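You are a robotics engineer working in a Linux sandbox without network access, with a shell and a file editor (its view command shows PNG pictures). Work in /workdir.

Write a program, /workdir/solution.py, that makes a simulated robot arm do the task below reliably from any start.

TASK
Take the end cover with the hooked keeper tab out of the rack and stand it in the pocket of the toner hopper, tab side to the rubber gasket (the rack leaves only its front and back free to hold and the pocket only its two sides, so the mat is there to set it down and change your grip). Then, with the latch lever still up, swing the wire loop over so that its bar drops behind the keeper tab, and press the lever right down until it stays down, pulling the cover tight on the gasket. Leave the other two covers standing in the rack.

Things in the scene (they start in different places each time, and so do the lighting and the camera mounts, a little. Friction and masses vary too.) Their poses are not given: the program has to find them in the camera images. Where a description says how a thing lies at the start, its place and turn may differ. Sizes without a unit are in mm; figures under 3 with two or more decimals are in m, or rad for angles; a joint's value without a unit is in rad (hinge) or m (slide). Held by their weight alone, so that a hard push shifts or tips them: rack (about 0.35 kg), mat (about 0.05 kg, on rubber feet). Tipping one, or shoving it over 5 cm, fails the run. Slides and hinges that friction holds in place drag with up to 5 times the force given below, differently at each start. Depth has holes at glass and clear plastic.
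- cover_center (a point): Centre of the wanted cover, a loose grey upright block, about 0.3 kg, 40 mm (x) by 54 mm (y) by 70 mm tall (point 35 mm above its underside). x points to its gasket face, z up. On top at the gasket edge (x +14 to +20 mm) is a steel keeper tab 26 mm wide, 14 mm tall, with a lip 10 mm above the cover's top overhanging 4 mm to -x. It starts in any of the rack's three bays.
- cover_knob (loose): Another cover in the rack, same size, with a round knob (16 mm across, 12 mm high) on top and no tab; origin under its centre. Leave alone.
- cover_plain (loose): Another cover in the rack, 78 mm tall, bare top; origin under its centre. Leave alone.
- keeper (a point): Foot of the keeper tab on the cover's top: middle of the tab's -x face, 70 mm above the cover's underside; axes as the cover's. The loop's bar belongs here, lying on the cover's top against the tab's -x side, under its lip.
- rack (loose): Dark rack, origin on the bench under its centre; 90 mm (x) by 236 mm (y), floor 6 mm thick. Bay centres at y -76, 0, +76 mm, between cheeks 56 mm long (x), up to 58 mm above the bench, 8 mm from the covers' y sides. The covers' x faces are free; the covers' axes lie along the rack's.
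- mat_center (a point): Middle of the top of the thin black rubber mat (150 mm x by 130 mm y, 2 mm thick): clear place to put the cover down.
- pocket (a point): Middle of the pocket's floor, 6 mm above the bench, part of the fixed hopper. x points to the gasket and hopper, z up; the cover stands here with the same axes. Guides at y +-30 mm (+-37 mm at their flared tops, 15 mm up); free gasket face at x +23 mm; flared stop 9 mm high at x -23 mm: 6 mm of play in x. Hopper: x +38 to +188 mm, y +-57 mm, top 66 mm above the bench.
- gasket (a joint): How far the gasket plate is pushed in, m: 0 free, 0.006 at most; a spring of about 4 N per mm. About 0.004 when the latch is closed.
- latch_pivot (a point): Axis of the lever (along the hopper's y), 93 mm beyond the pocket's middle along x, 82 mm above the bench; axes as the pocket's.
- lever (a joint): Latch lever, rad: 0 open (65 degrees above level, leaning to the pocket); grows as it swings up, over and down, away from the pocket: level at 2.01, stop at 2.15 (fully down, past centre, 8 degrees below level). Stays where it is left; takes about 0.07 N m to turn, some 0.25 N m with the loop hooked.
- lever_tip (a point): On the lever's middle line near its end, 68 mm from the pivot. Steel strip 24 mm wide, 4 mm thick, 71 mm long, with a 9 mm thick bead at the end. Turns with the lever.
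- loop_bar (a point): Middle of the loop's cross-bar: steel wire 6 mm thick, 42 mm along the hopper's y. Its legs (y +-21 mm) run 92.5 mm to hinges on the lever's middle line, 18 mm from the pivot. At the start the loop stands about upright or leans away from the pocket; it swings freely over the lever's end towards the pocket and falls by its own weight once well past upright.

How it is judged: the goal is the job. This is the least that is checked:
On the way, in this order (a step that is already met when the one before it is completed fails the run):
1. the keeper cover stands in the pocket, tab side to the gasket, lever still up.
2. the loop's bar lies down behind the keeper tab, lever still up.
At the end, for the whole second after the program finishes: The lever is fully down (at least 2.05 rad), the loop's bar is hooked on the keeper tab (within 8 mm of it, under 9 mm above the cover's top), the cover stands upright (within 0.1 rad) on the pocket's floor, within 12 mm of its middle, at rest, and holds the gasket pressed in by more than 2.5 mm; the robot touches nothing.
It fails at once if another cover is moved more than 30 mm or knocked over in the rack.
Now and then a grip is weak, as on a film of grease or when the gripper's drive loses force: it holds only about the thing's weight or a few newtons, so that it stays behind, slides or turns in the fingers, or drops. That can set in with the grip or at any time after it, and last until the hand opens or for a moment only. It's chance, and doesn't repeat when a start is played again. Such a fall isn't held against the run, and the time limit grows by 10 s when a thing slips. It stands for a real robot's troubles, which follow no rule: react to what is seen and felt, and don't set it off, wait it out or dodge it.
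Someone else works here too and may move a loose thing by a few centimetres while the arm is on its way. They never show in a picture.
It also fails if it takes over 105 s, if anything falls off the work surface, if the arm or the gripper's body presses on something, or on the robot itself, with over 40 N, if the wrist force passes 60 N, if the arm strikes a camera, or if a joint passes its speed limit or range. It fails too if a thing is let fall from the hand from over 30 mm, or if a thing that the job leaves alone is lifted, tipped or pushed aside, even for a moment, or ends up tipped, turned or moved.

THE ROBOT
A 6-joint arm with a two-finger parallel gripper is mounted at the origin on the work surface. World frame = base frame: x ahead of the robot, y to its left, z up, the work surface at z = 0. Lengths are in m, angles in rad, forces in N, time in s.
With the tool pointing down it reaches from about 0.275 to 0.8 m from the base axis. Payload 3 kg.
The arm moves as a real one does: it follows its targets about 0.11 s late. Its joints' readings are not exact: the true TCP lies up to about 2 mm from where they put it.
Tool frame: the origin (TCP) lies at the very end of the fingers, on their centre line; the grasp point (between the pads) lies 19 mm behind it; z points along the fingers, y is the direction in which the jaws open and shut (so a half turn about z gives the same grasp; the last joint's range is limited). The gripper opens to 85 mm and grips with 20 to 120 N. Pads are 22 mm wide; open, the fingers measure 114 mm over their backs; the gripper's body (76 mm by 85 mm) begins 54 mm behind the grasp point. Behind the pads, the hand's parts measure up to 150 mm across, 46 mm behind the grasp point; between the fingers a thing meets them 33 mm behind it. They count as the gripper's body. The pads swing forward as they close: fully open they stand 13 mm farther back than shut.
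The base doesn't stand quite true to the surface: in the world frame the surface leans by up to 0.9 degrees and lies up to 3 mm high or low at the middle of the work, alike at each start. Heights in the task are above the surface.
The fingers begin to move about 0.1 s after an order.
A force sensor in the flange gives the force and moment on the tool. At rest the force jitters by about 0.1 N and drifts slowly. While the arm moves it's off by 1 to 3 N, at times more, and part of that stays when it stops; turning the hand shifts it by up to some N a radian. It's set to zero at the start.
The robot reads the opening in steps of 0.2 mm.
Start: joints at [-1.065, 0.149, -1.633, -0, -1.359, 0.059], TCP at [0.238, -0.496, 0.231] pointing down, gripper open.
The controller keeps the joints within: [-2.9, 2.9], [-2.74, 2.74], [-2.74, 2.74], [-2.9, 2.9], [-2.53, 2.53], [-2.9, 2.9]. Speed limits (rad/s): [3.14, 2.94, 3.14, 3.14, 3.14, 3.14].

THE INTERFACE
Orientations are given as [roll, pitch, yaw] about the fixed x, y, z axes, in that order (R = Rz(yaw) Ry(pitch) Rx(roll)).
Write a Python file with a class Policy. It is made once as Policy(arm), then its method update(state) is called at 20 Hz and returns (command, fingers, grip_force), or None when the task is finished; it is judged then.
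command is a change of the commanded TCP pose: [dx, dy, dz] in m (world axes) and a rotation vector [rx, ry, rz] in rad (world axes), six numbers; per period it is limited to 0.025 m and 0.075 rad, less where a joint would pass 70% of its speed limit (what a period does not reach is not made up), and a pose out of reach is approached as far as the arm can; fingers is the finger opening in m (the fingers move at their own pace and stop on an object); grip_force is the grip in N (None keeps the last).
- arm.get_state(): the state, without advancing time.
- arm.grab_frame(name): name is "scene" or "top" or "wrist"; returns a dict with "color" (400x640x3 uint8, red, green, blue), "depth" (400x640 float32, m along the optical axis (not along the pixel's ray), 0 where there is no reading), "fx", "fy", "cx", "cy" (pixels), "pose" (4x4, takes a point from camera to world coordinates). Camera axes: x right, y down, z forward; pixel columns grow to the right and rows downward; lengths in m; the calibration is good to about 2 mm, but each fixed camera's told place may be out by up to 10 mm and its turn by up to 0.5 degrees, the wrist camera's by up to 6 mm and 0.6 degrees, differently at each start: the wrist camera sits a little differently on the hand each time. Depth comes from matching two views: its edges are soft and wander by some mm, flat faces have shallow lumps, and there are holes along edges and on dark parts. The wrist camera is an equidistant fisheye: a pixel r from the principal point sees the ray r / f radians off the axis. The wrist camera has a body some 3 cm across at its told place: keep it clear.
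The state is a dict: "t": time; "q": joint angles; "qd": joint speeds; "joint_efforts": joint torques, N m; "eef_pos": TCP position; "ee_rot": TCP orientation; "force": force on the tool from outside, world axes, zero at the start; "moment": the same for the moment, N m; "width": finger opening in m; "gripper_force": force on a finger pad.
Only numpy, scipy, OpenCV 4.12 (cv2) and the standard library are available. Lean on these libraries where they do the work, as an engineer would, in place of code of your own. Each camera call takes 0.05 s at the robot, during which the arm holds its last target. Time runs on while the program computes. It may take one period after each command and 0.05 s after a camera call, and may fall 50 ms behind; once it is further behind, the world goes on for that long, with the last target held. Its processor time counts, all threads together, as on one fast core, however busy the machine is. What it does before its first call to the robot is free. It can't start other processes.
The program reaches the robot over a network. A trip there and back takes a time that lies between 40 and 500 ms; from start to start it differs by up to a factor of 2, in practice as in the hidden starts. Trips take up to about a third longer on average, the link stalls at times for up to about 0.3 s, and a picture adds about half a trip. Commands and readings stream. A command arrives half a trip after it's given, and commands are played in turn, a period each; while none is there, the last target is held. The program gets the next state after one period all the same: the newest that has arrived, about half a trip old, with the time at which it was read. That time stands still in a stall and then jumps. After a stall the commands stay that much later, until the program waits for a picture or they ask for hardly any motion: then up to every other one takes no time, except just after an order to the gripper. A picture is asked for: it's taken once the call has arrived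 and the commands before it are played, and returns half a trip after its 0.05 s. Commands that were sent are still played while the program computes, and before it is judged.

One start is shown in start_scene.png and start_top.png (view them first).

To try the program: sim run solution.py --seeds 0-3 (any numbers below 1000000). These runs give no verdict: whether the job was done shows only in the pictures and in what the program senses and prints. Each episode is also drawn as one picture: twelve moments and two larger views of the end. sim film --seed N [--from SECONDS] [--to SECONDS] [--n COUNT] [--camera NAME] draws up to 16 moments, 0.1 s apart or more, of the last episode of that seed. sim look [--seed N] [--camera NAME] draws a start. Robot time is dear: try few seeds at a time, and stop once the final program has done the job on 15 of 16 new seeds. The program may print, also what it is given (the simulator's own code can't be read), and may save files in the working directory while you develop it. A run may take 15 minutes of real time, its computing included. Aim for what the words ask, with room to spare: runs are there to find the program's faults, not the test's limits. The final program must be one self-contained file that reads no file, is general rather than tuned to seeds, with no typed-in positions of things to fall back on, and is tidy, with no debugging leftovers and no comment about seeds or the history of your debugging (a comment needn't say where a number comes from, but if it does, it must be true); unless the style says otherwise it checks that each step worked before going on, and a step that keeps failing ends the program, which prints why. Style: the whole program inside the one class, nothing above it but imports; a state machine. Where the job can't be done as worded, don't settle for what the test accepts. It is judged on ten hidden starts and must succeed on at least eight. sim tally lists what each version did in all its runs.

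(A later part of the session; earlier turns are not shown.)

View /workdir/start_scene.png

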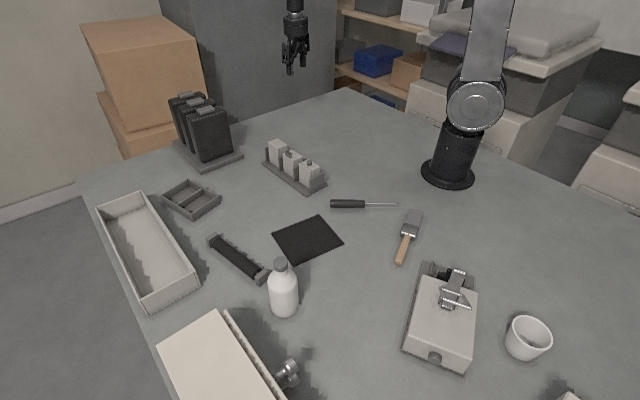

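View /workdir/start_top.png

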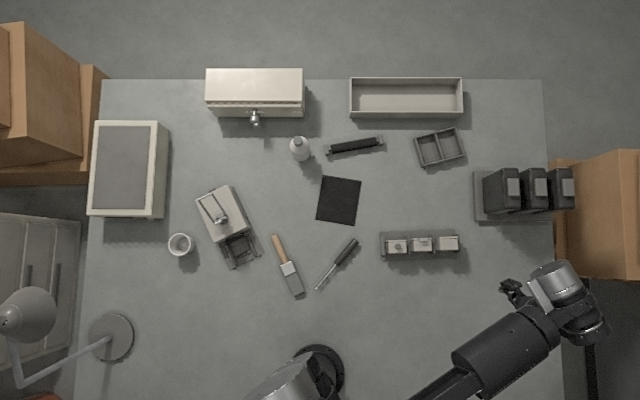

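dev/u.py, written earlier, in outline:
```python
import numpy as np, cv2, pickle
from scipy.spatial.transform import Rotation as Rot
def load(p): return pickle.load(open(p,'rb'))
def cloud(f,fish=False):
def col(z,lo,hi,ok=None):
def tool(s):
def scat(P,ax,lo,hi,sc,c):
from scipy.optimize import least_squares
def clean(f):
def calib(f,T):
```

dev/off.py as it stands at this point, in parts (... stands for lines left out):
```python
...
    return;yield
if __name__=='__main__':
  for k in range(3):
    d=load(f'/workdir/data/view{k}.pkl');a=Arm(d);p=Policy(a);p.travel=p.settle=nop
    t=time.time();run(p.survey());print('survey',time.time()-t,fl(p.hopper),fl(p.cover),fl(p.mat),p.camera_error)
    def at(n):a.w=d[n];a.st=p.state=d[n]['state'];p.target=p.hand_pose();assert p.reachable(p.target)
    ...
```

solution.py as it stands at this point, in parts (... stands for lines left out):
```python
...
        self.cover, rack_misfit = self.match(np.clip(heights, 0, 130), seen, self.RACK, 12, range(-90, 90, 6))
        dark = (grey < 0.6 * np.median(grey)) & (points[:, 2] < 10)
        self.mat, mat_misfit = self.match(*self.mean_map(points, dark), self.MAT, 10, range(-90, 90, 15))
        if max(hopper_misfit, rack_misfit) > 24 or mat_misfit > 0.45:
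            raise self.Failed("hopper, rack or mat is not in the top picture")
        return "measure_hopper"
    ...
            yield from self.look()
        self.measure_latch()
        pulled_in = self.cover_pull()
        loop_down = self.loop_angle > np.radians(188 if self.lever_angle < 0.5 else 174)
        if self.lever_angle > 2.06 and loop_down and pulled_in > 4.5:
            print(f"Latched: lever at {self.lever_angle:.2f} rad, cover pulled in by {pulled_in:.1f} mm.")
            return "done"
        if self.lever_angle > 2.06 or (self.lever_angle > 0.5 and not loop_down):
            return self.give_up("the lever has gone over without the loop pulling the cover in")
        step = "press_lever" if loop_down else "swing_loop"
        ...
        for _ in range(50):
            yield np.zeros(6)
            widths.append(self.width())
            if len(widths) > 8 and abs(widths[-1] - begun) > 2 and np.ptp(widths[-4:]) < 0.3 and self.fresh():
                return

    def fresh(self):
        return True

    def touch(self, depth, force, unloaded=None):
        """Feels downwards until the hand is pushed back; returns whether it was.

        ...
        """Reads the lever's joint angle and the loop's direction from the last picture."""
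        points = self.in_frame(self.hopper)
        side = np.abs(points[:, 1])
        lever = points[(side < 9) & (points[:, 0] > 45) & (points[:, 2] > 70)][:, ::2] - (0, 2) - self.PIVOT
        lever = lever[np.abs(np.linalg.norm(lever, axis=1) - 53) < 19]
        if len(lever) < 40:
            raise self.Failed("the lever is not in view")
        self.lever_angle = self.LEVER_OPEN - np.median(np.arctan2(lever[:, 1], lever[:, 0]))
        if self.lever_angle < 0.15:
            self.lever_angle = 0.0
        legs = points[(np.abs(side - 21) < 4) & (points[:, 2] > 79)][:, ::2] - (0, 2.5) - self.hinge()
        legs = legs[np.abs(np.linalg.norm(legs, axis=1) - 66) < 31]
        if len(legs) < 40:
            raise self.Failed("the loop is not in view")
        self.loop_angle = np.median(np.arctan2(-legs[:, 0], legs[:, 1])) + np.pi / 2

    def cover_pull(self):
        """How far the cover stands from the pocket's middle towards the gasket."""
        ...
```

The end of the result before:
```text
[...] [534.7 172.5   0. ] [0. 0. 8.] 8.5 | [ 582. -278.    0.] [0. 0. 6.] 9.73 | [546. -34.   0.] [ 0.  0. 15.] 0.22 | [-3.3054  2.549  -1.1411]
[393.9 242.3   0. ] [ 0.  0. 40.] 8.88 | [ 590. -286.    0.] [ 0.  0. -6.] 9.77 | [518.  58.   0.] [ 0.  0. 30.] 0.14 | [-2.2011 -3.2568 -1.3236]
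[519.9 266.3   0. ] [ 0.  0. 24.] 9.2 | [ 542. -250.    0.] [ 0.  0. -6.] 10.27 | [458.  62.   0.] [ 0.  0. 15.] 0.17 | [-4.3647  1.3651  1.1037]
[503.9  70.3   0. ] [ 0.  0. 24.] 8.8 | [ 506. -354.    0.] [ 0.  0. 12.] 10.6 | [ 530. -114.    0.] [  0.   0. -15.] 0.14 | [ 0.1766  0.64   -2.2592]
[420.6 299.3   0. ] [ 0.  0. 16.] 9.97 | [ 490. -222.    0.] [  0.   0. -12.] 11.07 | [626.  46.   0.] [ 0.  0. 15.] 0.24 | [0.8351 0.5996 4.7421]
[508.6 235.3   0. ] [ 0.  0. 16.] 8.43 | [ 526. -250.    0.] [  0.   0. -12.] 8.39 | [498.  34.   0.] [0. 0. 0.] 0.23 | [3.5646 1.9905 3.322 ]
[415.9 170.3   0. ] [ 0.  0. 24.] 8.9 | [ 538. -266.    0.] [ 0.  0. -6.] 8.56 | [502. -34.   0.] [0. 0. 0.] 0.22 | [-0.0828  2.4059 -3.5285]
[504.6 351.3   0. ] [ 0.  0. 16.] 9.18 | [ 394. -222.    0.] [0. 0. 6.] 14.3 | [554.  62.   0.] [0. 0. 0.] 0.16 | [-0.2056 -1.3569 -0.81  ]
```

```bash
cd /workdir; python3 - <<'E'
s=open('solution.py').read()
s=s.replace("""[:, ::2] - (0, 2) - self.PIVOT""","""[:, ::2] - self.PIVOT""")
s=s.replace("""        self.lever_angle = self.LEVER_OPEN - np.median(np.arctan2(lever[:, 1], lever[:, 0]))
        if self.lever_angle < 0.15:
            self.lever_angle = 0.0
""","""        camera = (np.linalg.inv(self.hopper) @ self.target @ self.mount)[:3:2, 3] - self.PIVOT
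        self.lever_angle = self.LEVER_OPEN - self.direction(lever, camera, 2)
""")
s=s.replace("""[:, ::2] - (0, 2.5) - self.hinge()""","""[:, ::2] - self.hinge()""")
s=s.replace("""        self.loop_angle = np.median(np.arctan2(-legs[:, 0], legs[:, 1])) + np.pi / 2
""","""        self.loop_angle = self.direction(legs, camera + self.PIVOT - self.hinge(), 2.3)

    @staticmethod
    def direction(points, camera, half_thickness):
        \"\"\"Angle of a link that starts at the origin, from points on the side facing the camera.\"\"\"
        angles = np.arctan2(-points[:, 0], points[:, 1]) + np.pi / 2
        facing = np.sign(np.arctan2(camera[1], camera[0]) - np.median(angles))
        return np.median(angles - facing * half_thickness / np.linalg.norm(points, axis=1))
""")
s=s.replace("""        loop_down = self.loop_angle > np.radians(188 if self.lever_angle < 0.5 else 174)
""","""        bar_height = (self.hinge() + self.LOOP_LENGTH * self.unit(self.loop_angle))[1]
        loop_down = self.loop_angle > np.pi / 2 and bar_height < 85
""").replace("self.lever_angle > 0.5 and not","self.lever_angle > 0.7 and not")
s=s.replace(" and self.fresh():",":").replace('''    def fresh(self):
        return True

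''','')
s=s.replace("max(hopper_misfit, rack_misfit) > 24","max(hopper_misfit, rack_misfit) > 22")
open('solution.py','w').write(s)
E
cat > dev/wrap.py <<'E'

import pickle,os,time
Real=Policy
def fl(T):return f'{T[:3,3].round(1)} {Rotation.from_matrix(T[:3,:3]).as_euler("xyz",degrees=True).round(1)}'
class Spy:
    def __init__(s,arm,log):s.arm=arm;s.log=log
    def get_state(s):return s.arm.get_state()
    def grab_frame(s,n):
        f=s.arm.grab_frame(n);s.log['frames'].append((n,f,s.arm.get_state()));return f
class Policy(Real):
    def __init__(s,arm):
        np.set_printoptions(precision=2,suppress=True,linewidth=200)
        s.log={'frames':[],'ticks':[]};s.name=''
        Real.__init__(s,Spy(arm,s.log))
        for n in s.AFTER_FAILURE:
            def w(n=n,f=getattr(s,n)):
                s.name=n;print(f"[{s.state['t']:.1f}] {n}",end='; ' if not VERB else '\n');return (yield from f())
            setattr(s,n,w)
    def update(s,st):
        r=Real.update(s,st)
        s.log['ticks'].append((s.name,st,s.target,s.hand_pose(),s.opening))
        if r is None:
            k=len([f for f in os.listdir('/workdir/data') if f.startswith('run')]);print('log',k)
            s.log['hopper']=s.hopper;s.log['mat']=s.mat
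            pickle.dump(s.log,open(f'/workdir/data/run{k}.pkl','wb'))
        return r
    def locate_cover(s,r):
        ok=Real.locate_cover(s,r)
        if VERB or not ok:print('  cover',ok,fl(s.cover),'in hopper',fl(np.linalg.inv(s.hopper)@s.cover))
        elif s.distance(s.cover,s.hopper)<30:print('\n  in hopper',fl(np.linalg.inv(s.hopper)@s.cover))
        return ok
    def measure_hold(s):
        b=s.held;ok=Real.measure_hold(s)
        if VERB or not ok or b is not s.held:print('  hold',ok,fl(np.linalg.inv(b)@s.held),round(s.width(),1),round(s.state['gripper_force']))
        return ok
    def measure_latch(s):
        Real.measure_latch(s);P=s.in_frame(s.hopper);P=P[s.within(P,(0,-200,100),(230,200,200))&(np.abs(P[:,1])>35)]
        print(f'  lever {s.lever_angle:.2f} loop {np.degrees(s.loop_angle):.0f} side room {np.percentile(np.abs(P[:,1]),1) if len(P)>50 else 999:.0f}')
    def touch(s,*a):
        z=s.hand_pose()[2,3];r=yield from Real.touch(s,*a);print(f'  touch {r} after {z-s.hand_pose()[2,3]:.1f} z {s.hand_pose()[2,3]:.1f}');return r
E
cat > dev/go.sh <<'E'
#!/bin/bash
# go.sh seeds [verbose] [extra wrapper]
cd /workdir; (cat solution.py; echo "VERB=${2:-0}"; cat dev/wrap.py; [ -n "$3" ] && cat $3) > dev/logged.py; sim run dev/logged.py --seeds $1
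E
chmod +x dev/go.sh; (cd dev; python3 off.py | grep ^h); dev/go.sh 0 1
```

```text
h3 0.0980844497680664 [525.9 164.4   0. ] [ 0.   0.  12.1] 0.21915766359697342 39.54631576954218
h1 0.09802746772766113 [524.9 164.1   0. ] [ 0.   0.  11.5] 0.2462919847160978 39.284997308392974
h3 0.1506960391998291 [511.5 257.9   0. ] [ 0.   0.  26.6] 0.08530039432318892 84.83745765023446
h1 0.1659255027770996 [510.7 256.7   0. ] [ 0.  0. 26.] 0.05922273805894607 83.98565407920773
h3 0.14482831954956055 [396.9 237.6   0. ] [ 0.   0.  35.7] 0.22907864662192368 39.007179132697665
h1 0.15371441841125488 [396.6 236.8   0. ] [ 0.  0. 36.] 0.2407374644954281 39.001463700587095
seed 0: ran (65.43 s, 2.86 s of it while the program computed)
  peaks (forces smoothed over 0.04 s; joint_speed as a share of its limit): {'wrist_N': 33.57, 'joint_speed': 0.63}
  printed:
    [0.0] survey
    [0.0] measure_hopper
    [4.8] find_cover
      cover True [ 560.2 -202.1    6. ] [0.  0.  5.7] in hopper [ -39.5 -366.     6. ] [ 0.  0. -6.]
    [7.5] grip
      cover True [ 561.2 -203.3    5.9] [0.  0.  6.3] in hopper [ -38.7 -367.3    5.9] [ 0.   0.  -5.3]
    [11.9] lift
      hold True [0. 0. 0.] [0. 0. 0.] 39.2 52
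    [13.5] carry_to_mat
      hold True [0. 0. 0.] [0. 0. 0.] 39.2 52
      touch True after 0.3 z 45.5
    [18.1] find_cover
      cover True [540.3 -36.4   2.3] [ 0.   0.  12.6] in hopper [ -25.5 -199.7    2.3] [0. 0. 1.]
    [21.8] grip
    24.1 s, grip: the fingers stopped at 82 mm
    [24.1] find_cover
      cover True [539.9 -34.8   2.2] [ 0.   0.  13.4] in hopper [ -25.5 -198.     2.2] [0.  0.  1.8]
    [27.2] grip
    [29.8] lift
      hold True [-0.  0.  0.] [ 0.  0. -0.] 53.4 53
    [31.4] carry_to_pocket
      hold True [-0.  0.  0.] [ 0.  0. -0.] 53.4 53
      touch True after 2.5 z 43.0
    [37.3] find_cover
      cover True [525.3 163.6   5.9] [ 0.   0.  10.8] in hopper [ 0.2 -0.8  5.9] [ 0.   0.  -0.8]
    [39.6] inspect_latch
      lever 0.20 loop 39 side room 108
    [39.6] swing_loop
    [46.1] inspect_latch
      lever 0.20 loop 193 side room 108
    [47.4] press_lever
      touch False after 3.3 z 76.1
    [60.7] inspect_latch
    61.1 s, inspect_latch: bumped into something with 35 N
    [61.1] inspect_latch
      lever 2.14 loop 180 side room 108
    Latched: lever at 2.14 rad, cover pulled in by 11.4 mm.
    log 0
seed 0 drawn, picture: /workdir/pics/film_12_0.png
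1 run
```

View /workdir/pics/film_12_0.png

```bash
cd /workdir/dev; cat > tk.py <<'E'
from u import *
import sys
np.set_printoptions(precision=1)
L=load(f'/workdir/data/run{sys.argv[1]}.pkl');a,b=map(float,sys.argv[2:4]);n=int(sys.argv[4]) if len(sys.argv)>4 else 1
Hi=np.linalg.inv(L['hopper'])
for name,st,T,H,o in [t for t in L['ticks'] if a<=t[1]['t']<=b][::n]:
    print(f"{st['t']:.2f} {name[:8]} cmd{(Hi@T)[:3,3]} at{(Hi@H)[:3,3]} F{Hi[:3,:3]@st['force']} w{st['width']*1000:.1f}/{o:.0f} g{st['gripper_force']:.0f}")
E
python3 tk.py 0 16.5 19; echo;python3 tk.py 0 22 25 2; echo; python3 tk.py 0 35 38.5;echo; python3 tk.py 0 47 62 3
```

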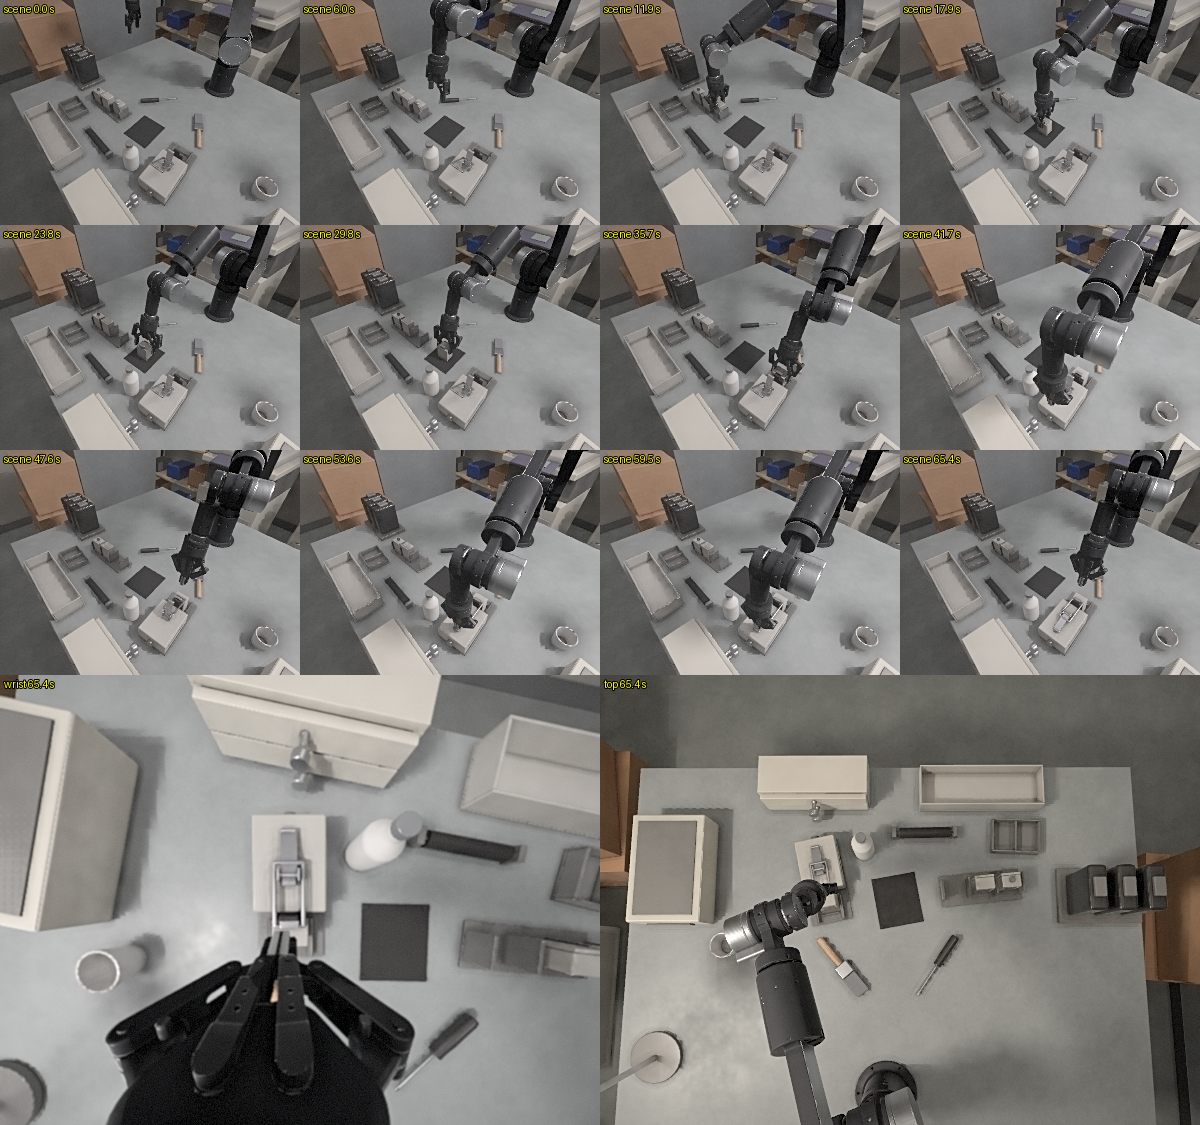

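```text
16.55 carry_to cmd[ -20.  -198.6   79.7] at[ -19.  -198.4   82.6] F[ 0.4  0.3 -3. ] w39.1/32 g59
16.61 carry_to cmd[ -20.6 -198.8   77.1] at[ -19.  -198.4   82.6] F[ 0.8  0.1 -3. ] w39.1/32 g59
16.65 carry_to cmd[ -21.4 -199.    73.8] at[ -19.1 -198.3   82.3] F[ 0.4  0.1 -3. ] w39.1/32 g59
16.69 carry_to cmd[ -22.3 -199.3   70. ] at[ -19.1 -198.    82. ] F[-0.1  0.3 -3.2] w39.1/32 g59
16.75 carry_to cmd[ -23.3 -199.5   65.9] at[ -19.3 -197.9   81.5] F[ 0.3  0.3 -2.9] w39.1/32 g59
16.80 carry_to cmd[ -24.3 -199.8   61.7] at[ -19.5 -197.9   80.9] F[ 1.  -0.3 -3.1] w39.1/32 g59
16.83 carry_to cmd[ -25.2 -200.    57.5] at[ -19.5 -197.9   80.3] F[ 0.3  0.  -2.7] w39.1/32 g59
16.88 carry_to cmd[ -26.1 -200.3   53.7] at[ -18.4 -198.2   78.7] F[ 1.8 -1.3 -1.4] w39.1/32 g59
16.94 carry_to cmd[ -26.9 -200.5   50.4] at[ -18.1 -198.4   74.9] F[ 1.1 -1.  -2.7] w39.1/32 g59
16.99 carry_to cmd[ -27.5 -200.7   47.8] at[ -19.4 -198.2   70.3] F[ 1.7 -1.1 -2.1] w39.1/32 g59
17.05 carry_to cmd[ -27.9 -200.8   46.1] at[ -21.6 -197.8   64.6] F[ 1.3 -0.2 -2.3] w39.1/32 g59
17.09 carry_to cmd[ -28.1 -200.8   45.5] at[ -23.  -197.6   61. ] F[ 0.8 -0.3 -2.1] w39.1/32 g59
17.15 carry_to cmd[ -28.1 -200.8   45.5] at[ -24.4 -197.7   56.7] F[ 0.1 -0.  -2.7] w39.1/32 g59
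17.20 carry_to cmd[ -28.1 -200.8   45.5] at[ -25.3 -198.2   53.3] F[ 0.9 -0.6 -3. ] w39.1/32 g59
17.23 carry_to cmd[ -28.1 -200.8   45.5] at[ -25.7 -198.5   51.7] F[ 0.8 -1.  -2.8] w39.1/32 g59
17.27 carry_to cmd[ -28.1 -200.8   45.5] at[ -26.5 -199.1   49. ] F[ 1.6 -0.9 -3. ] w39.1/32 g59
17.32 carry_to cmd[ -28.1 -200.8   45.5] at[ -27.1 -199.5   47.4] F[ 0.5 -0.4 -3. ] w39.1/32 g59
17.40 carry_to cmd[ -28.1 -200.8   45.5] at[ -27.8 -200.    45.8] F[ 0.4 -0.9 -2.9] w39.1/32 g59
17.44 carry_to cmd[ -27.8 -200.3   45.4] at[ -27.8 -200.3   45.7] F[ 0.4 -1.3 -2.8] w39.1/32 g59
17.50 carry_to cmd[ -27.8 -200.3   45.1] at[ -27.7 -200.5   45.8] F[ 0.2 -1.6 -3. ] w39.1/32 g59
17.55 carry_to cmd[ -27.8 -200.3   44.8] at[ -27.7 -200.6   45.8] F[ 0.5 -1.3 -3.4] w39.1/32 g59
17.59 carry_to cmd[ -27.8 -200.3   44.5] at[ -27.7 -200.7   45.8] F[ 0.3 -1.  -3.5] w39.1/32 g59
17.65 carry_to cmd[ -27.8 -200.3   44.2] at[ -27.7 -200.7   45.8] F[ 0.  -1.4 -3.9] w39.1/32 g59
17.69 carry_to cmd[ -27.8 -200.3   44. ] at[ -27.6 -200.8   45.8] F[ 0.1 -0.9 -3.6] w39.1/32 g59
17.74 carry_to cmd[ -27.8 -200.3   44. ] at[ -27.5 -200.8   45.8] F[-0.4 -0.5 -3.2] w39.1/32 g59
17.80 carry_to cmd[ -27.8 -200.3   44. ] at[ -27.2 -200.9   45.8] F[ 0.2  0.1 -3. ] w39.1/32 g59
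17.83 carry_to cmd[ -27.8 -200.3   44. ] at[ -27.1 -200.9   45.8] F[ 0.   0.1 -3.2] w39.1/32 g59
17.91 carry_to cmd[ -27.8 -200.3   45. ] at[ -27.  -201.    45.5] F[-0.1 -1.7 10. ] w39.2/32 g61
17.95 carry_to cmd[ -27.8 -200.3   45. ] at[ -27.  -201.    45.5] F[ 0.1 -2.1 15.2] w39.2/32 g62
18.01 carry_to cmd[ -27.8 -200.3   45. ] at[ -27.  -201.    45.5] F[ 0.1 -2.3 15.6] w39.2/32 g62
18.02 carry_to cmd[ -27.8 -200.3   45. ] at[ -27.  -201.    45.5] F[-0.1 -2.2 15.2] w39.2/32 g62
18.10 find_cov cmd[ -27.8 -200.3   45. ] at[ -27.  -201.    45.5] F[ 0.3 -2.4 15.3] w39.2/85 g62
18.13 find_cov cmd[ -27.8 -200.3   45. ] at[ -27.  -201.    45.5] F[ 0.1 -2.2 15.7] w39.2/85 g62
18.20 find_cov cmd[ -27.8 -200.3   45. ] at[ -27.  -201.    45.5] F[ 0.2 -2.1 15.3] w39.2/85 g62
18.24 find_cov cmd[ -27.8 -200.3   45. ] at[ -27.  -201.    45.5] F[ 0.2 -2.3 15.2] w39.2/85 g62
18.28 find_cov cmd[ -27.8 -200.3   45. ] at[ -27.  -201.    45.5] F[ 0.4 -2.2 15.2] w39.2/85 g62
18.34 find_cov cmd[ -27.8 -200.3   45. ] at[ -27.  -201.    45.4] F[ 1.6 -0.6  5.4] w39.8/85 g26
18.38 find_cov cmd[ -27.8 -200.3   45. ] at[ -27.2 -200.9   45.3] F[ 1.  -0.4  0.6] w43.9/85 g0
18.38 find_cov cmd[ -27.8 -200.3   45. ] at[ -27.2 -200.9   45.3] F[ 1.  -0.4  0.6] w43.9/85 g0
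18.50 find_cov cmd[ -27.8 -200.3   45. ] at[ -27.4 -200.9   45.1] F[ 0.5 -0.6  0.2] w62.1/85 g0
18.54 find_cov cmd[ -27.8 -200.3   45. ] at[ -27.4 -200.9   45.1] F[ 0.8 -0.4  0.3] w68.1/85 g0
18.59 find_cov cmd[ -27.8 -200.3   45. ] at[ -27.4 -200.9   45.1] F[ 0.7 -0.4  0.4] w75.0/85 g0
18.65 find_cov cmd[ -27.8 -200.3   45. ] at[ -27.4 -200.9   45.1] F[ 0.8 -0.4 -0.1] w82.6/85 g0
18.69 find_cov cmd[ -27.8 -200.3   45. ] at[ -27.4 -200.9   45.1] F[ 0.5 -0.5  0.1] w84.8/85 g0
18.75 find_cov cmd[ -27.8 -200.3   45. ] at[ -27.4 -200.9   45.1] F[ 0.6 -0.5  0. ] w85.0/85 g0
18.80 find_cov cmd[ -27.8 -200.3   45. ] at[ -27.4 -200.9   45.1] F[ 0.6 -0.5 -0.3] w85.0/85 g0
18.84 find_cov cmd[ -27.8 -200.3   47.9] at[ -27.4 -200.9   45.1] F[ 0.4 -0.5 -0.2] w85.0/85 g0
18.88 find_cov cmd[ -27.8 -200.3   55.4] at[ -27.4 -200.9   45.1] F[ 0.8 -0.6  0.3] w85.0/85 g0
18.94 find_cov cmd[ -27.8 -200.3   65.9] at[ -27.4 -200.9   45.1] F[ 0.7 -0.8  0.3] w85.0/85 g0
19.00 find_cov cmd[ -27.8 -200.3   78. ] at[ -27.4 -200.9   45.1] F[ 0.4 -0.8  0.2] w85.0/85 g0

22.00 grip cmd[ -22.1 -199.8  112. ] at[ -23.8 -200.7  114.2] F[-6.  -0.6 -1.4] w85.0/85 g0
22.09 grip cmd[ -21.5 -199.7  110.6] at[ -23.8 -200.7  114.2] F[-5.9 -0.6 -1.5] w85.0/85 g0
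22.15 grip cmd[ -21.5 -199.7  105.4] at[ -23.7 -200.7  114.2] F[-6.1 -0.6 -1.7] w85.0/85 g0
22.15 grip cmd[ -21.5 -199.7   96.3] at[ -23.7 -200.7  114.2] F[-6.1 -0.6 -1.7] w85.0/85 g0
22.39 grip cmd[ -21.5 -199.7   84.7] at[ -22.5 -199.8  112.3] F[-6.2 -1.1 -1.4] w85.0/85 g0
22.48 grip cmd[ -21.5 -199.7   72.1] at[ -22.7 -199.8  110.5] F[-6.8 -1.6 -0.8] w85.0/85 g0
22.58 grip cmd[ -21.5 -199.7   59.8] at[ -21.1 -200.3  107.4] F[-7.  -1.5 -0.7] w85.0/85 g0
22.68 grip cmd[ -21.5 -199.7   49.3] at[ -18.7 -201.1  101.9] F[-6.4 -2.  -1. ] w85.0/85 g0
22.79 grip cmd[ -21.5 -199.7   41.9] at[ -19.3 -201.1   87.9] F[-5.7 -0.8 -1.1] w85.0/85 g0
22.88 grip cmd[ -21.5 -199.7   39.2] at[ -20.7 -201.    75. ] F[-5.6 -0.8 -0.9] w85.0/85 g0
22.99 grip cmd[ -21.5 -199.7   39.2] at[ -21.4 -201.    61. ] F[-6.8 -1.7 -1. ] w85.0/85 g0
23.06 grip cmd[ -21.5 -199.7   39.2] at[ -21.7 -201.1   53.5] F[-6.8 -1.9 -0.8] w85.0/85 g0
23.18 grip cmd[ -21.5 -199.7   39.2] at[ -22.  -201.2   43. ] F[-7.4 -0.6 -2.1] w85.0/85 g0
23.27 grip cmd[ -21.5 -199.7   39.2] at[ -22.2 -201.2   39.4] F[-6.6 -1.  -2. ] w85.0/85 g0
23.39 grip cmd[ -21.6 -200.1   39.1] at[ -21.9 -201.3   38.9] F[-6.4 -1.2 -1.5] w85.0/85 g0
23.49 grip cmd[ -21.5 -199.7   39.2] at[ -21.8 -201.3   39. ] F[-5.9 -1.  -1. ] w85.0/85 g0
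23.57 grip cmd[ -21.5 -199.7   39.2] at[ -21.7 -201.4   39. ] F[-6.1 -1.6 -1.2] w85.0/85 g0
23.68 grip cmd[ -21.5 -199.7   39.2] at[ -21.3 -200.2   39. ] F[-7.4 -1.4 -0.4] w85.0/85 g0
23.80 grip cmd[ -21.5 -199.7   39.2] at[ -21.6 -198.9   38.4] F[-6.3 -1.8 -1.4] w85.0/46 g0
23.89 grip cmd[ -21.5 -199.7   39.2] at[ -21.5 -198.5   38.3] F[-6.2 -1.9 -1.9] w85.0/46 g0
23.98 grip cmd[ -21.5 -199.7   39.2] at[ -21.5 -198.2   38.3] F[-6.6 -1.7 -2. ] w85.0/46 g0
24.06 grip cmd[ -21.5 -199.7   39.2] at[ -21.4 -198.1   38.3] F[-6.2 -1.9 -2.4] w81.7/46 g0
24.06 grip cmd[ -21.5 -199.7   39.2] at[ -21.4 -198.1   38.3] F[-6.2 -1.9 -2.4] w81.7/46 g0
24.06 find_cov cmd[ -21.5 -199.7   39.2] at[ -21.4 -198.1   38.3] F[-6.2 -1.9 -2.4] w81.7/85 g0
24.39 find_cov cmd[ -21.5 -199.7   39.2] at[ -20.9 -198.1   38.6] F[-8.6  1.4 15.9] w53.4/85 g53
24.50 find_cov cmd[ -21.5 -199.7   39.2] at[ -20.9 -198.1   38.6] F[-8.7  1.2 15.9] w53.4/85 g53
24.60 find_cov cmd[ -21.5 -199.7   39.2] at[ -20.9 -198.1   38.6] F[-8.6  1.4 16. ] w53.4/85 g53
24.70 find_cov cmd[ -21.5 -199.7   39.2] at[ -21.  -198.1   38.5] F[-6.  -1.3 -0.4] w59.1/85 g0
24.79 find_cov cmd[ -21.5 -199.7   39.2] at[ -21.1 -198.1   38.4] F[-6.8 -1.4 -1.1] w72.2/85 g0
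24.89 find_cov cmd[ -21.5 -199.7   39.2] at[ -21.1 -198.1   38.4] F[-6.8 -1.4 -1.5] w84.4/85 g0
24.99 find_cov cmd[ -21.5 -199.7   39.2] at[ -21.1 -198.1   38.4] F[-7.1 -1.6 -1.5] w85.0/85 g0

35.02 carry_to cmd[ 3.6  0.  46.4] at[ 4.3  1.  63.4] F[-6.4 -1.2 -4.9] w53.4/46 g53
35.06 carry_to cmd[ 3.6  0.  46.4] at[ 4.6  1.1 61.8] F[-6.1 -1.5 -4.1] w53.4/46 g53
35.09 carry_to cmd[ 3.6  0.  46.4] at[ 5.   1.2 60.8] F[-5.7 -2.1 -3.9] w53.4/46 g53
35.17 carry_to cmd[ 3.6  0.  46.4] at[ 6.8  1.6 57.7] F[-6.5 -1.1 -2.8] w53.4/46 g53
35.21 carry_to cmd[ 3.6  0.  46.4] at[ 7.1  1.7 54.9] F[-5.7 -1.1 -3.3] w53.4/46 g53
35.27 carry_to cmd[ 3.6  0.  46.4] at[ 6.1  1.5 50.6] F[-6.5 -1.9 -4. ] w53.4/46 g53
35.28 carry_to cmd[ 3.6  0.  46.4] at[ 5.6  1.4 49.6] F[-6.9 -0.9 -4.1] w53.4/46 g53
35.37 carry_to cmd[ 3.6  0.  46.4] at[ 3.9  1.1 46.6] F[-5.8 -1.8 -4. ] w53.4/46 g53
35.40 carry_to cmd[ 3.7  0.8 46.3] at[ 3.7  1.1 46.3] F[-6.1 -2.1 -4.2] w53.4/46 g53
35.47 carry_to cmd[ 3.6  0.3 46.4] at[ 3.8  1.  46.3] F[-6.4 -2.1 -3.7] w53.4/46 g53
35.52 carry_to cmd[ 3.6  0.  46.4] at[ 3.9  0.7 46.3] F[-5.9 -2.4 -3.4] w53.4/46 g53
35.58 carry_to cmd[ 3.6  0.  46.4] at[ 3.9  0.6 46.3] F[-6.3 -2.1 -3.6] w53.4/46 g53
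35.61 carry_to cmd[ 3.6  0.  46.4] at[ 3.8  0.5 46.2] F[-6.3 -2.1 -3.9] w53.4/46 g53
35.67 carry_to cmd[ 3.6  0.  46.4] at[ 3.7  0.1 46.1] F[-5.8 -1.9 -3.6] w53.4/46 g53
35.72 carry_to cmd[ 3.6  0.  46.4] at[ 3.5 -0.2 45.9] F[-6.5 -1.4 -3.4] w53.4/46 g53
35.77 carry_to cmd[ 3.6  0.  46.4] at[ 3.3 -0.4 45.7] F[-5.7 -1.6 -3.5] w53.4/46 g53
35.82 carry_to cmd[ 3.6  0.  46.1] at[ 3.3 -0.4 45.6] F[-6.4 -1.5 -3.3] w53.4/46 g53
35.87 carry_to cmd[ 3.6  0.  45.8] at[ 3.3 -0.4 45.5] F[-6.  -1.4 -3.2] w53.4/46 g53
35.90 carry_to cmd[ 3.6  0.  45.5] at[ 3.3 -0.4 45.5] F[-6.2 -1.5 -3. ] w53.4/46 g53
35.97 carry_to cmd[ 3.6  0.  45.2] at[ 3.3 -0.4 45.5] F[-5.9 -1.5 -3.1] w53.4/46 g53
36.02 carry_to cmd[ 3.6  0.  44.9] at[ 3.3 -0.5 45.5] F[-6.  -1.8 -2.6] w53.4/46 g53
36.07 carry_to cmd[ 3.6  0.  44.6] at[ 3.3 -0.5 45.5] F[-5.2 -1.4 -3. ] w53.4/46 g53
36.12 carry_to cmd[ 3.6  0.  44.3] at[ 3.3 -0.5 45.4] F[-5.5 -1.6 -2.7] w53.4/46 g53
36.15 carry_to cmd[ 3.6  0.  44. ] at[ 3.4 -0.5 45.4] F[-6.3 -1.5 -2.8] w53.4/46 g53
36.21 carry_to cmd[ 3.6  0.  43.7] at[ 3.3 -0.5 45.3] F[-5.9 -1.8 -3.1] w53.4/46 g53
36.26 carry_to cmd[ 3.6  0.  43.4] at[ 3.4 -0.5 45.2] F[-6.3 -1.4 -3.4] w53.4/46 g53
36.30 carry_to cmd[ 3.6  0.  43.4] at[ 3.4 -0.5 45.2] F[-6.2 -1.1 -3.5] w53.4/46 g53
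36.36 carry_to cmd[ 3.6  0.  43.4] at[ 3.5 -0.4 45.2] F[-6.5 -1.2 -3.7] w53.4/46 g53
36.41 carry_to cmd[ 3.6  0.  43.4] at[ 3.7 -0.4 45.2] F[-6.6 -1.1 -3.9] w53.4/46 g53
36.46 carry_to cmd[ 3.6  0.  43.4] at[ 3.8 -0.3 45.2] F[-6.6 -1.3 -3.4] w53.4/46 g53
36.51 carry_to cmd[ 3.6  0.  43.4] at[ 4.  -0.3 45.2] F[-6.5 -1.2 -3.7] w53.4/46 g53
36.57 carry_to cmd[ 3.6  0.  43.4] at[ 4.1 -0.3 45.2] F[-6.5 -1.  -3.4] w53.4/46 g53
36.61 carry_to cmd[ 3.6  0.  43.4] at[ 4.1 -0.3 45.2] F[-6.5 -1.1 -3.7] w53.4/46 g53
36.66 carry_to cmd[ 3.6  0.  43.4] at[ 4.1 -0.3 45.2] F[-6.5 -1.1 -3.3] w53.4/46 g53
36.70 carry_to cmd[ 3.6  0.  43.1] at[ 4.  -0.3 44.8] F[-6.5 -1.1 -3. ] w53.4/46 g53
36.74 carry_to cmd[ 3.6  0.  42.8] at[ 3.9 -0.3 44.5] F[-6.6 -1.2 -4.2] w53.4/46 g53
36.79 carry_to cmd[ 3.6  0.  42.5] at[ 3.7 -0.4 44.1] F[-6.2 -1.3 -3.6] w53.4/46 g53
36.83 carry_to cmd[ 3.6  0.  42.2] at[ 3.6 -0.4 43.9] F[-6.  -1.2 -3. ] w53.4/46 g53
36.92 carry_to cmd[ 3.6  0.  41.9] at[ 3.5 -0.5 43.6] F[-5.6 -1.3 -3.4] w53.4/46 g53
36.96 carry_to cmd[ 3.6  0.  41.7] at[ 3.5 -0.7 43.5] F[-5.6 -1.1 -3.1] w53.4/46 g53
37.02 carry_to cmd[ 3.6  0.  41.5] at[ 3.5 -0.7 43.3] F[-5.8 -1.2 -3.9] w53.4/46 g53
37.07 carry_to cmd[ 3.6  0.  41.3] at[ 3.8 -0.6 43.1] F[-6.3 -1.9 -1.5] w53.4/46 g53
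37.12 carry_to cmd[ 3.6  0.  42.5] at[ 4.1 -0.6 43.1] F[-8.1 -0.6  7.2] w53.4/46 g54
37.17 carry_to cmd[ 3.6  0.  42.5] at[ 4.4 -0.8 43.1] F[-8.2 -0.6  8.6] w53.4/46 g54
37.21 carry_to cmd[ 3.6  0.  42.5] at[ 4.5 -0.9 43. ] F[-8.5 -0.9  9.8] w53.4/46 g54
37.25 carry_to cmd[ 3.6  0.  42.5] at[ 4.6 -0.9 43. ] F[-9.2 -1.2 12.3] w53.4/46 g54
37.28 find_cov cmd[ 3.6  0.  42.5] at[ 4.7 -0.9 43. ] F[-9.5 -1.3 13.7] w53.4/85 g54
37.37 find_cov cmd[ 3.6  0.  42.5] at[ 4.7 -0.9 43. ] F[-9.7 -0.7 13.6] w53.4/85 g54
37.41 find_cov cmd[ 3.6  0.  42.5] at[ 4.7 -0.9 43. ] F[-9.5 -0.6 13.5] w53.4/85 g54
37.47 find_cov cmd[ 3.6  0.  42.5] at[ 4.7 -0.9 43. ] F[-9.5 -0.4 13.6] w53.4/85 g54
37.51 find_cov cmd[ 3.6  0.  42.5] at[ 4.7 -0.9 43. ] F[-9.6 -0.8 13.4] w53.4/85 g54
37.57 find_cov cmd[ 3.6  0.  42.5] at[ 4.7 -0.9 43. ] F[-5.6 -2.6  1.4] w53.9/85 g24
37.62 find_cov cmd[ 3.6  0.  42.5] at[ 4.5 -1.  42.8] F[-6.1 -2.3 -1.2] w60.4/85 g0
37.66 find_cov cmd[ 3.6  0.  42.5] at[ 4.5 -1.  42.9] F[-6.2 -2.2 -0.4] w66.4/85 g0
37.71 find_cov cmd[ 3.6  0.  42.5] at[ 4.5 -1.  42.8] F[-6.5 -1.9 -0.7] w73.3/85 g0
37.77 find_cov cmd[ 3.6  0.  42.5] at[ 4.5 -1.  42.8] F[-6.8 -2.4 -0.7] w82.0/85 g0
37.80 find_cov cmd[ 3.6  0.  42.5] at[ 4.5 -1.  42.8] F[-6.7 -2.1 -0.6] w84.4/85 g0
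37.87 find_cov cmd[ 3.6  0.  42.5] at[ 4.5 -1.  42.8] F[-6.9 -2.2 -0.8] w85.0/85 g0
37.91 find_cov cmd[ 3.6  0.  42.5] at[ 4.5 -1.  42.8] F[-6.8 -2.4 -0.7] w85.0/85 g0
37.96 find_cov cmd[ 3.6  0.  42.5] at[ 4.5 -1.  42.8] F[-6.5 -2.4 -0.8] w85.0/85 g0
38.02 find_cov cmd[ 3.6  0.  45.5] at[ 4.5 -1.  42.8] F[-6.7 -2.3 -0.8] w85.0/85 g0
38.07 find_cov cmd[ 3.6  0.  53.3] at[ 4.5 -1.  42.8] F[-6.8 -2.1 -0.8] w85.0/85 g0
38.11 find_cov cmd[ 3.6  0.  64.4] at[ 4.5 -1.  42.8] F[-6.8 -2.2 -0.6] w85.0/85 g0
38.17 find_cov cmd[ 3.6  0.  77.1] at[ 4.5 -1.  42.8] F[-6.6 -2.4 -0.8] w85.0/85 g0
38.20 find_cov cmd[ 3.6  0.  89.8] at[ 4.4 -1.  42.8] F[-6.2 -2.4 -0.2] w85.0/85 g0
38.26 find_cov cmd[  3.6   0.  100.9] at[ 3.3 -1.3 42.5] F[-5.4 -1.5 -1.7] w85.0/85 g0
38.33 find_cov cmd[  3.6   0.  108.7] at[ 0.1 -2.  44.1] F[-4.6 -1.4 -2.2] w85.0/85 g0
38.37 find_cov cmd[  3.6   0.  111.7] at[-2.4 -2.6 48.1] F[-7.  -2.4 -2.4] w85.0/85 g0
38.42 find_cov cmd[  4.    0.  114.4] at[-4.2 -3.1 56.6] F[-7.2 -1.8 -2.6] w85.0/85 g0
38.47 find_cov cmd[  5.3   0.  121.6] at[-4.2 -3.2 68.2] F[-6.8 -1.5 -1.8] w85.0/85 g0

47.02 inspect_ cmd[ 15.   0. 175.] at[ 15.7   1.6 177.6] F[-5.9 -1.3 -1.4] w0.0/0 g0
47.17 inspect_ cmd[ 15.   0. 175.] at[ 14.9   1.4 175.2] F[-6.2 -1.1 -0.4] w0.0/0 g0
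47.59 press_le cmd[ 15.   0. 195.] at[ 14.5   1.3 174. ] F[-6.3 -1.2 -0.7] w0.0/0 g0
47.74 press_le cmd[ 15.   0. 215.] at[ 13.8   1.2 173.8] F[-6.  -0.9 -1. ] w0.0/0 g0
47.90 press_le cmd[ 32.2   0.  215. ] at[ 11.2   0.7 190.9] F[-4.9 -1.  -2. ] w0.0/0 g0
48.02 press_le cmd[ 49.4   0.  215. ] at[ 15.    1.4 210.6] F[-6.8 -1.5  0.3] w0.0/0 g0
48.17 press_le cmd[ 49.4   0.  201.3] at[ 31.2   4.7 221.8] F[-6.1 -1.3 -0.7] w0.0/0 g0
48.34 press_le cmd[ 49.4   0.  171.3] at[ 50.2   4.5 214. ] F[-4.8 -0.9 -0.4] w0.0/0 g0
48.48 press_le cmd[ 49.4   0.  141.2] at[ 49.4   4.2 202.6] F[-6.3 -1.6  1.5] w0.0/0 g0
48.64 press_le cmd[ 49.4   0.  127.5] at[ 49.6   3.2 172.1] F[-6.  -2.2 -0.5] w0.0/0 g0
48.79 press_le cmd[ 49.4   0.  127.5] at[ 49.3   2.6 143.7] F[-7.6 -1.5 -0.8] w0.0/0 g0
48.94 press_le cmd[ 49.4   0.  127.5] at[ 48.6   3.  129.3] F[-6.1 -1.3 -1.2] w0.0/0 g0
49.09 press_le cmd[ 49.2   1.4 127.9] at[ 49.1   1.9 128. ] F[-6.9 -1.7  0.5] w0.0/0 g0
49.24 press_le cmd[ 49.4   0.  127.5] at[ 49.2   1.4 127.6] F[-6.6 -1.   0.6] w0.0/0 g0
49.39 press_le cmd[ 49.4   0.  127.5] at[ 49.3   0.6 126.9] F[-6.3 -1.1  0.1] w0.0/0 g0
49.54 press_le cmd[ 50.   0. 128.] at[ 49.4  -0.6 126.3] F[-6.6 -1.2 -0.5] w0.0/0 g0
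49.68 press_le cmd[ 53.2   0.  130. ] at[ 49.4  -0.6 126.3] F[-6.5 -1.1 -0.5] w0.0/0 g0
49.83 press_le cmd[ 59.    0.  133.1] at[ 49.2  -0.6 125.5] F[-6.2 -1.6  0.2] w0.0/0 g0
49.99 press_le cmd[ 67.3  -0.  136. ] at[ 51.4  -0.4 125.1] F[-6.3 -0.7 -0.4] w0.0/0 g0
50.12 press_le cmd[ 77.7   0.  137.9] at[ 58.   -0.6 130.1] F[-7.1 -1.6 -0.4] w0.0/0 g0
50.27 press_le cmd[ 89.7  -0.  137.5] at[ 65.9  -0.7 133.4] F[-11.3  -0.8  -3.3] w0.0/0 g2
50.44 press_le cmd[102.1   0.  134.3] at[ 77.9  -0.6 135.4] F[-11.4  -1.7  -4.7] w0.0/0 g2
50.59 press_le cmd[113.8   0.  128.1] at[ 90.1  -0.6 135.2] F[-13.   -1.6  -1. ] w0.0/0 g3
50.73 press_le cmd[123.6   0.  119.5] at[102.2  -0.5 132.5] F[-12.   -1.5   1.7] w0.0/0 g3
50.90 press_le cmd[133.8   0.  112.3] at[114.8  -0.5 126.3] F[-10.2  -1.4   5.2] w-0.0/0 g3
51.04 press_le cmd[143.2   0.  105.6] at[119.   -0.5 123.3] F[-10.3  -1.9   6.2] w-0.0/0 g3
51.19 press_le cmd[150.2   0.   98.3] at[126.3  -0.6 116.4] F[-12.1  -1.1   4.9] w-0.0/0 g4
51.35 press_le cmd[155.    0.   91.8] at[135.3  -0.7 107.1] F[-16.7  -1.3   2.6] w-0.0/0 g4
51.47 press_le cmd[157.5   0.   86.7] at[141.6  -0.7 101.8] F[-21.5  -0.6   2.5] w-0.0/0 g6
51.63 press_le cmd[158.1   0.   84. ] at[145.1  -0.8  91.7] F[-31.7  -0.7   1.3] w-0.0/0 g11
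51.77 press_le cmd[158.1   0.   83.8] at[147.   -0.8  85.2] F[-36.2  -1.5   2.2] w-0.0/0 g10
51.95 press_le cmd[158.1   0.   83.8] at[147.7  -0.8  80.5] F[-34.9  -1.6   5.4] w-0.0/0 g10
52.09 press_le cmd[158.1   0.   83.8] at[148.   -0.8  79.5] F[-35.2  -1.9   5.8] w-0.0/0 g11
52.23 press_le cmd[158.1   0.   83.8] at[148.1  -0.8  79.5] F[-35.4  -2.1   5.9] w-0.0/0 g11
52.40 press_le cmd[158.1   0.   83.8] at[148.1  -0.8  79.5] F[-35.3  -2.1   5.8] w-0.0/0 g11
52.54 press_le cmd[158.1   0.   83.8] at[148.1  -0.8  79.5] F[-35.1  -1.9   5.7] w-0.0/0 g11
52.68 press_le cmd[158.1   0.   83.8] at[148.1  -0.8  79.5] F[-35.3  -2.2   5.7] w-0.0/0 g11
52.83 press_le cmd[158.1   0.   83.8] at[148.1  -0.8  79.5] F[-35.3  -2.2   5.6] w-0.0/0 g11
52.99 press_le cmd[158.1   0.   83.8] at[148.1  -0.8  79.5] F[-35.2  -2.    5.7] w-0.0/0 g11
53.13 press_le cmd[158.1   0.   83.8] at[148.1  -0.8  79.5] F[-35.3  -2.5   5.7] w-0.0/0 g11
53.30 press_le cmd[148.1  -0.8  78.9] at[148.1  -0.8  79.5] F[-35.2  -2.3   5.7] w-0.0/0 g11
53.44 press_le cmd[148.1  -0.8  78. ] at[148.1  -0.8  79.5] F[-35.   -2.    5.5] w-0.0/0 g11
53.59 press_le cmd[148.1  -0.8  77.7] at[148.1  -0.8  79.5] F[-37.5  -2.3   5.8] w-0.0/0 g11
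53.75 press_le cmd[148.1  -0.8  77.1] at[148.3  -0.8  78.7] F[-38.1  -2.7   6.5] w-0.0/0 g11
53.90 press_le cmd[148.1  -0.8  76.5] at[148.5  -0.8  78.3] F[-37.3  -2.8   7.6] w-0.0/0 g11
54.04 press_le cmd[148.1  -0.8  76.1] at[148.6  -0.8  77.9] F[-38.2  -2.6   8.3] w-0.0/0 g12
54.19 press_le cmd[148.1  -0.8  75.8] at[148.6  -0.8  77.6] F[-37.2  -2.5   8.8] w-0.0/0 g12
54.35 press_le cmd[148.1  -0.8  75.5] at[148.7  -0.8  77.3] F[-38.9  -1.9   9. ] w-0.0/0 g12
54.48 press_le cmd[148.1  -0.8  75.3] at[148.8  -0.8  77.1] F[-36.1  -2.1   8.4] w-0.0/0 g12
54.63 press_le cmd[148.1  -0.8  75.1] at[148.8  -0.8  76.9] F[-37.6  -2.    9.3] w-0.0/0 g12
54.78 press_le cmd[148.1  -0.8  75. ] at[148.8  -0.8  76.8] F[-36.8  -1.9   9.5] w-0.0/0 g12
54.93 press_le cmd[148.1  -0.8  74.8] at[148.9  -0.8  76.6] F[-39.1  -1.6   9.1] w-0.0/0 g12
55.09 press_le cmd[148.1  -0.8  74.7] at[148.9  -0.8  76.5] F[-39.1  -1.7   9.2] w-0.0/0 g12
55.25 press_le cmd[148.1  -0.8  74.7] at[148.9  -0.8  76.5] F[-38.3  -1.4   9.4] w-0.0/0 g12
55.39 press_le cmd[148.1  -0.8  74.6] at[148.9  -0.8  76.4] F[-38.2  -1.3   9.6] w-0.0/0 g12
55.53 press_le cmd[148.1  -0.8  74.6] at[148.9  -0.8  76.4] F[-37.9  -1.5   9.5] w-0.0/0 g12
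55.69 press_le cmd[148.1  -0.8  74.5] at[149.   -0.8  76.3] F[-39.1  -1.7   9.2] w-0.0/0 g12
55.84 press_le cmd[148.1  -0.8  74.4] at[149.   -0.8  76.2] F[-38.7  -1.7   9.1] w-0.0/0 g12
55.99 press_le cmd[148.1  -0.8  74.4] at[149.   -0.8  76.2] F[-38.7  -1.6   9.3] w-0.0/0 g12
56.14 press_le cmd[148.1  -0.8  74.4] at[149.   -0.8  76.2] F[-38.8  -1.7   9. ] w-0.0/0 g12
56.30 press_le cmd[148.1  -0.8  74.4] at[149.   -0.8  76.2] F[-38.8  -1.9   8.6] w-0.0/0 g12
56.44 press_le cmd[148.1  -0.8  74.4] at[149.   -0.8  76.2] F[-38.5  -1.6   9.1] w-0.0/0 g12
56.59 press_le cmd[148.1  -0.8  74.4] at[149.   -0.8  76.2] F[-38.3  -1.9   9.2] w-0.0/0 g13
56.74 press_le cmd[148.1  -0.8  74.3] at[149.   -0.8  76.1] F[-38.5  -2.    9.2] w-0.0/0 g13
56.90 press_le cmd[148.1  -0.8  74.3] at[149.   -0.8  76.1] F[-38.3  -1.9   9.4] w-0.0/0 g13
57.02 press_le cmd[148.1  -0.8  74.3] at[149.   -0.8  76.1] F[-38.5  -1.6   9.1] w-0.0/0 g13
57.19 press_le cmd[148.1  -0.8  74.3] at[149.   -0.8  76.1] F[-38.5  -1.6   9.2] w-0.0/0 g13
57.34 press_le cmd[148.1  -0.8  74.3] at[149.   -0.8  76.1] F[-38.6  -2.1   9.2] w-0.0/0 g13
57.48 press_le cmd[148.1  -0.8  74.3] at[149.   -0.8  76.1] F[-38.5  -1.8   9.2] w-0.0/0 g13
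57.58 press_le cmd[148.1  -0.8  74.3] at[149.   -0.8  76.1] F[-38.4  -1.7   9.2] w-0.0/0 g13
57.79 press_le cmd[148.1  -0.8  74.3] at[149.   -0.8  76.1] F[-38.5  -2.    9.3] w-0.0/0 g13
57.94 press_le cmd[148.1  -0.8  74.3] at[149.   -0.8  76.1] F[-38.5  -1.8   9.1] w-0.0/0 g13
58.09 press_le cmd[148.1  -0.8  74.3] at[149.   -0.8  76.1] F[-38.3  -2.    9.1] w-0.0/0 g13
58.24 press_le cmd[148.1  -0.8  74.3] at[149.   -0.8  76.1] F[-38.5  -2.    9. ] w-0.0/0 g13
58.39 press_le cmd[148.1  -0.8  74.3] at[149.   -0.8  76.1] F[-38.3  -1.8   9.1] w-0.0/0 g13
58.53 press_le cmd[148.1  -0.8  74.3] at[149.   -0.8  76.1] F[-38.5  -1.6   9.1] w-0.0/0 g13
58.69 press_le cmd[148.1  -0.8  74.3] at[149.   -0.8  76.1] F[-38.6  -1.7   9.2] w-0.0/0 g13
58.84 press_le cmd[148.1  -0.8  74.3] at[149.   -0.8  76.1] F[-38.4  -1.6   8.9] w-0.0/0 g13
58.98 press_le cmd[148.1  -0.8  74.3] at[149.   -0.8  76.1] F[-38.2  -1.6   9.1] w-0.0/0 g13
59.14 press_le cmd[148.1  -0.8  74.3] at[149.   -0.8  76.1] F[-38.4  -1.9   8.8] w-0.0/0 g13
59.27 press_le cmd[148.1  -0.8  74.3] at[149.   -0.8  76.1] F[-38.3  -1.5   9.1] w-0.0/0 g13
59.45 press_le cmd[148.1  -0.8  74.3] at[149.   -0.8  76.1] F[-38.5  -1.8   9.2] w-0.0/0 g13
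59.59 press_le cmd[148.1  -0.8  74.3] at[149.   -0.8  76.1] F[-38.5  -1.8   9.2] w-0.0/0 g13
59.74 press_le cmd[148.1  -0.8  74.3] at[149.   -0.8  76.1] F[-38.3  -1.7   9.3] w-0.0/0 g13
59.89 press_le cmd[148.1  -0.8  74.3] at[149.   -0.8  76.1] F[-38.3  -2.    8.8] w-0.0/0 g13
60.04 press_le cmd[148.1  -0.8  74.3] at[149.   -0.8  76.1] F[-38.3  -1.5   9. ] w-0.0/0 g13
60.19 press_le cmd[148.1  -0.8  74.3] at[149.   -0.8  76.1] F[-38.1  -1.6   9.1] w-0.0/0 g13
60.35 press_le cmd[148.1  -0.8  74.3] at[149.   -0.8  76.1] F[-38.5  -1.6   9.2] w-0.0/0 g13
60.50 press_le cmd[148.1  -0.8  84.9] at[149.   -0.8  76.1] F[-38.2  -1.5   9.1] w-0.0/0 g13
60.64 press_le cmd[148.1  -0.8 104.3] at[149.   -0.8  76.1] F[-38.4  -1.9   9. ] w-0.0/0 g13
60.78 inspect_ cmd[148.5  -0.8 113.2] at[151.8  -0.8  79.7] F[-4.9 -1.7 -1.9] w-0.0/0 g0
60.92 inspect_ cmd[152.9  -0.8  88.4] at[157.7  -0.8 100.3] F[-5.7 -1.5  0.5] w0.0/0 g0
61.09 inspect_ cmd[154.6  -0.8  82.2] at[158.8  -0.6 112.8] F[-8.4 -2.3 -1.8] w0.0/0 g0
61.22 inspect_ cmd[154.6  -0.8 120.3] at[166.8   0.1 103.3] F[-6.4 -1.5  1.4] w0.0/0 g0
61.36 inspect_ cmd[154.6  -0.8 165.8] at[165.8  -0.3  87.9] F[-5.4 -0.8 -1.3] w0.0/0 g0
61.55 inspect_ cmd[151.4  -0.8 178.4] at[159.7  -0.4 118.3] F[-6.8 -1.2 -1.5] w0.0/0 g0
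61.69 inspect_ cmd[112.7  -0.6 178.4] at[162.9   0.1 161.1] F[-6.3 -0.9  0.1] w0.0/0 g0
61.85 inspect_ cmd[ 57.   -0.2 178.4] at[156.   -0.7 176.5] F[-2.6 -0.4  0.4] w0.0/0 g0
61.99 inspect_ cmd[ 18.3  -0.  178.4] at[118.   -4.1 174. ] F[-4.  -1.1 -1.2] w0.0/0 g0
```

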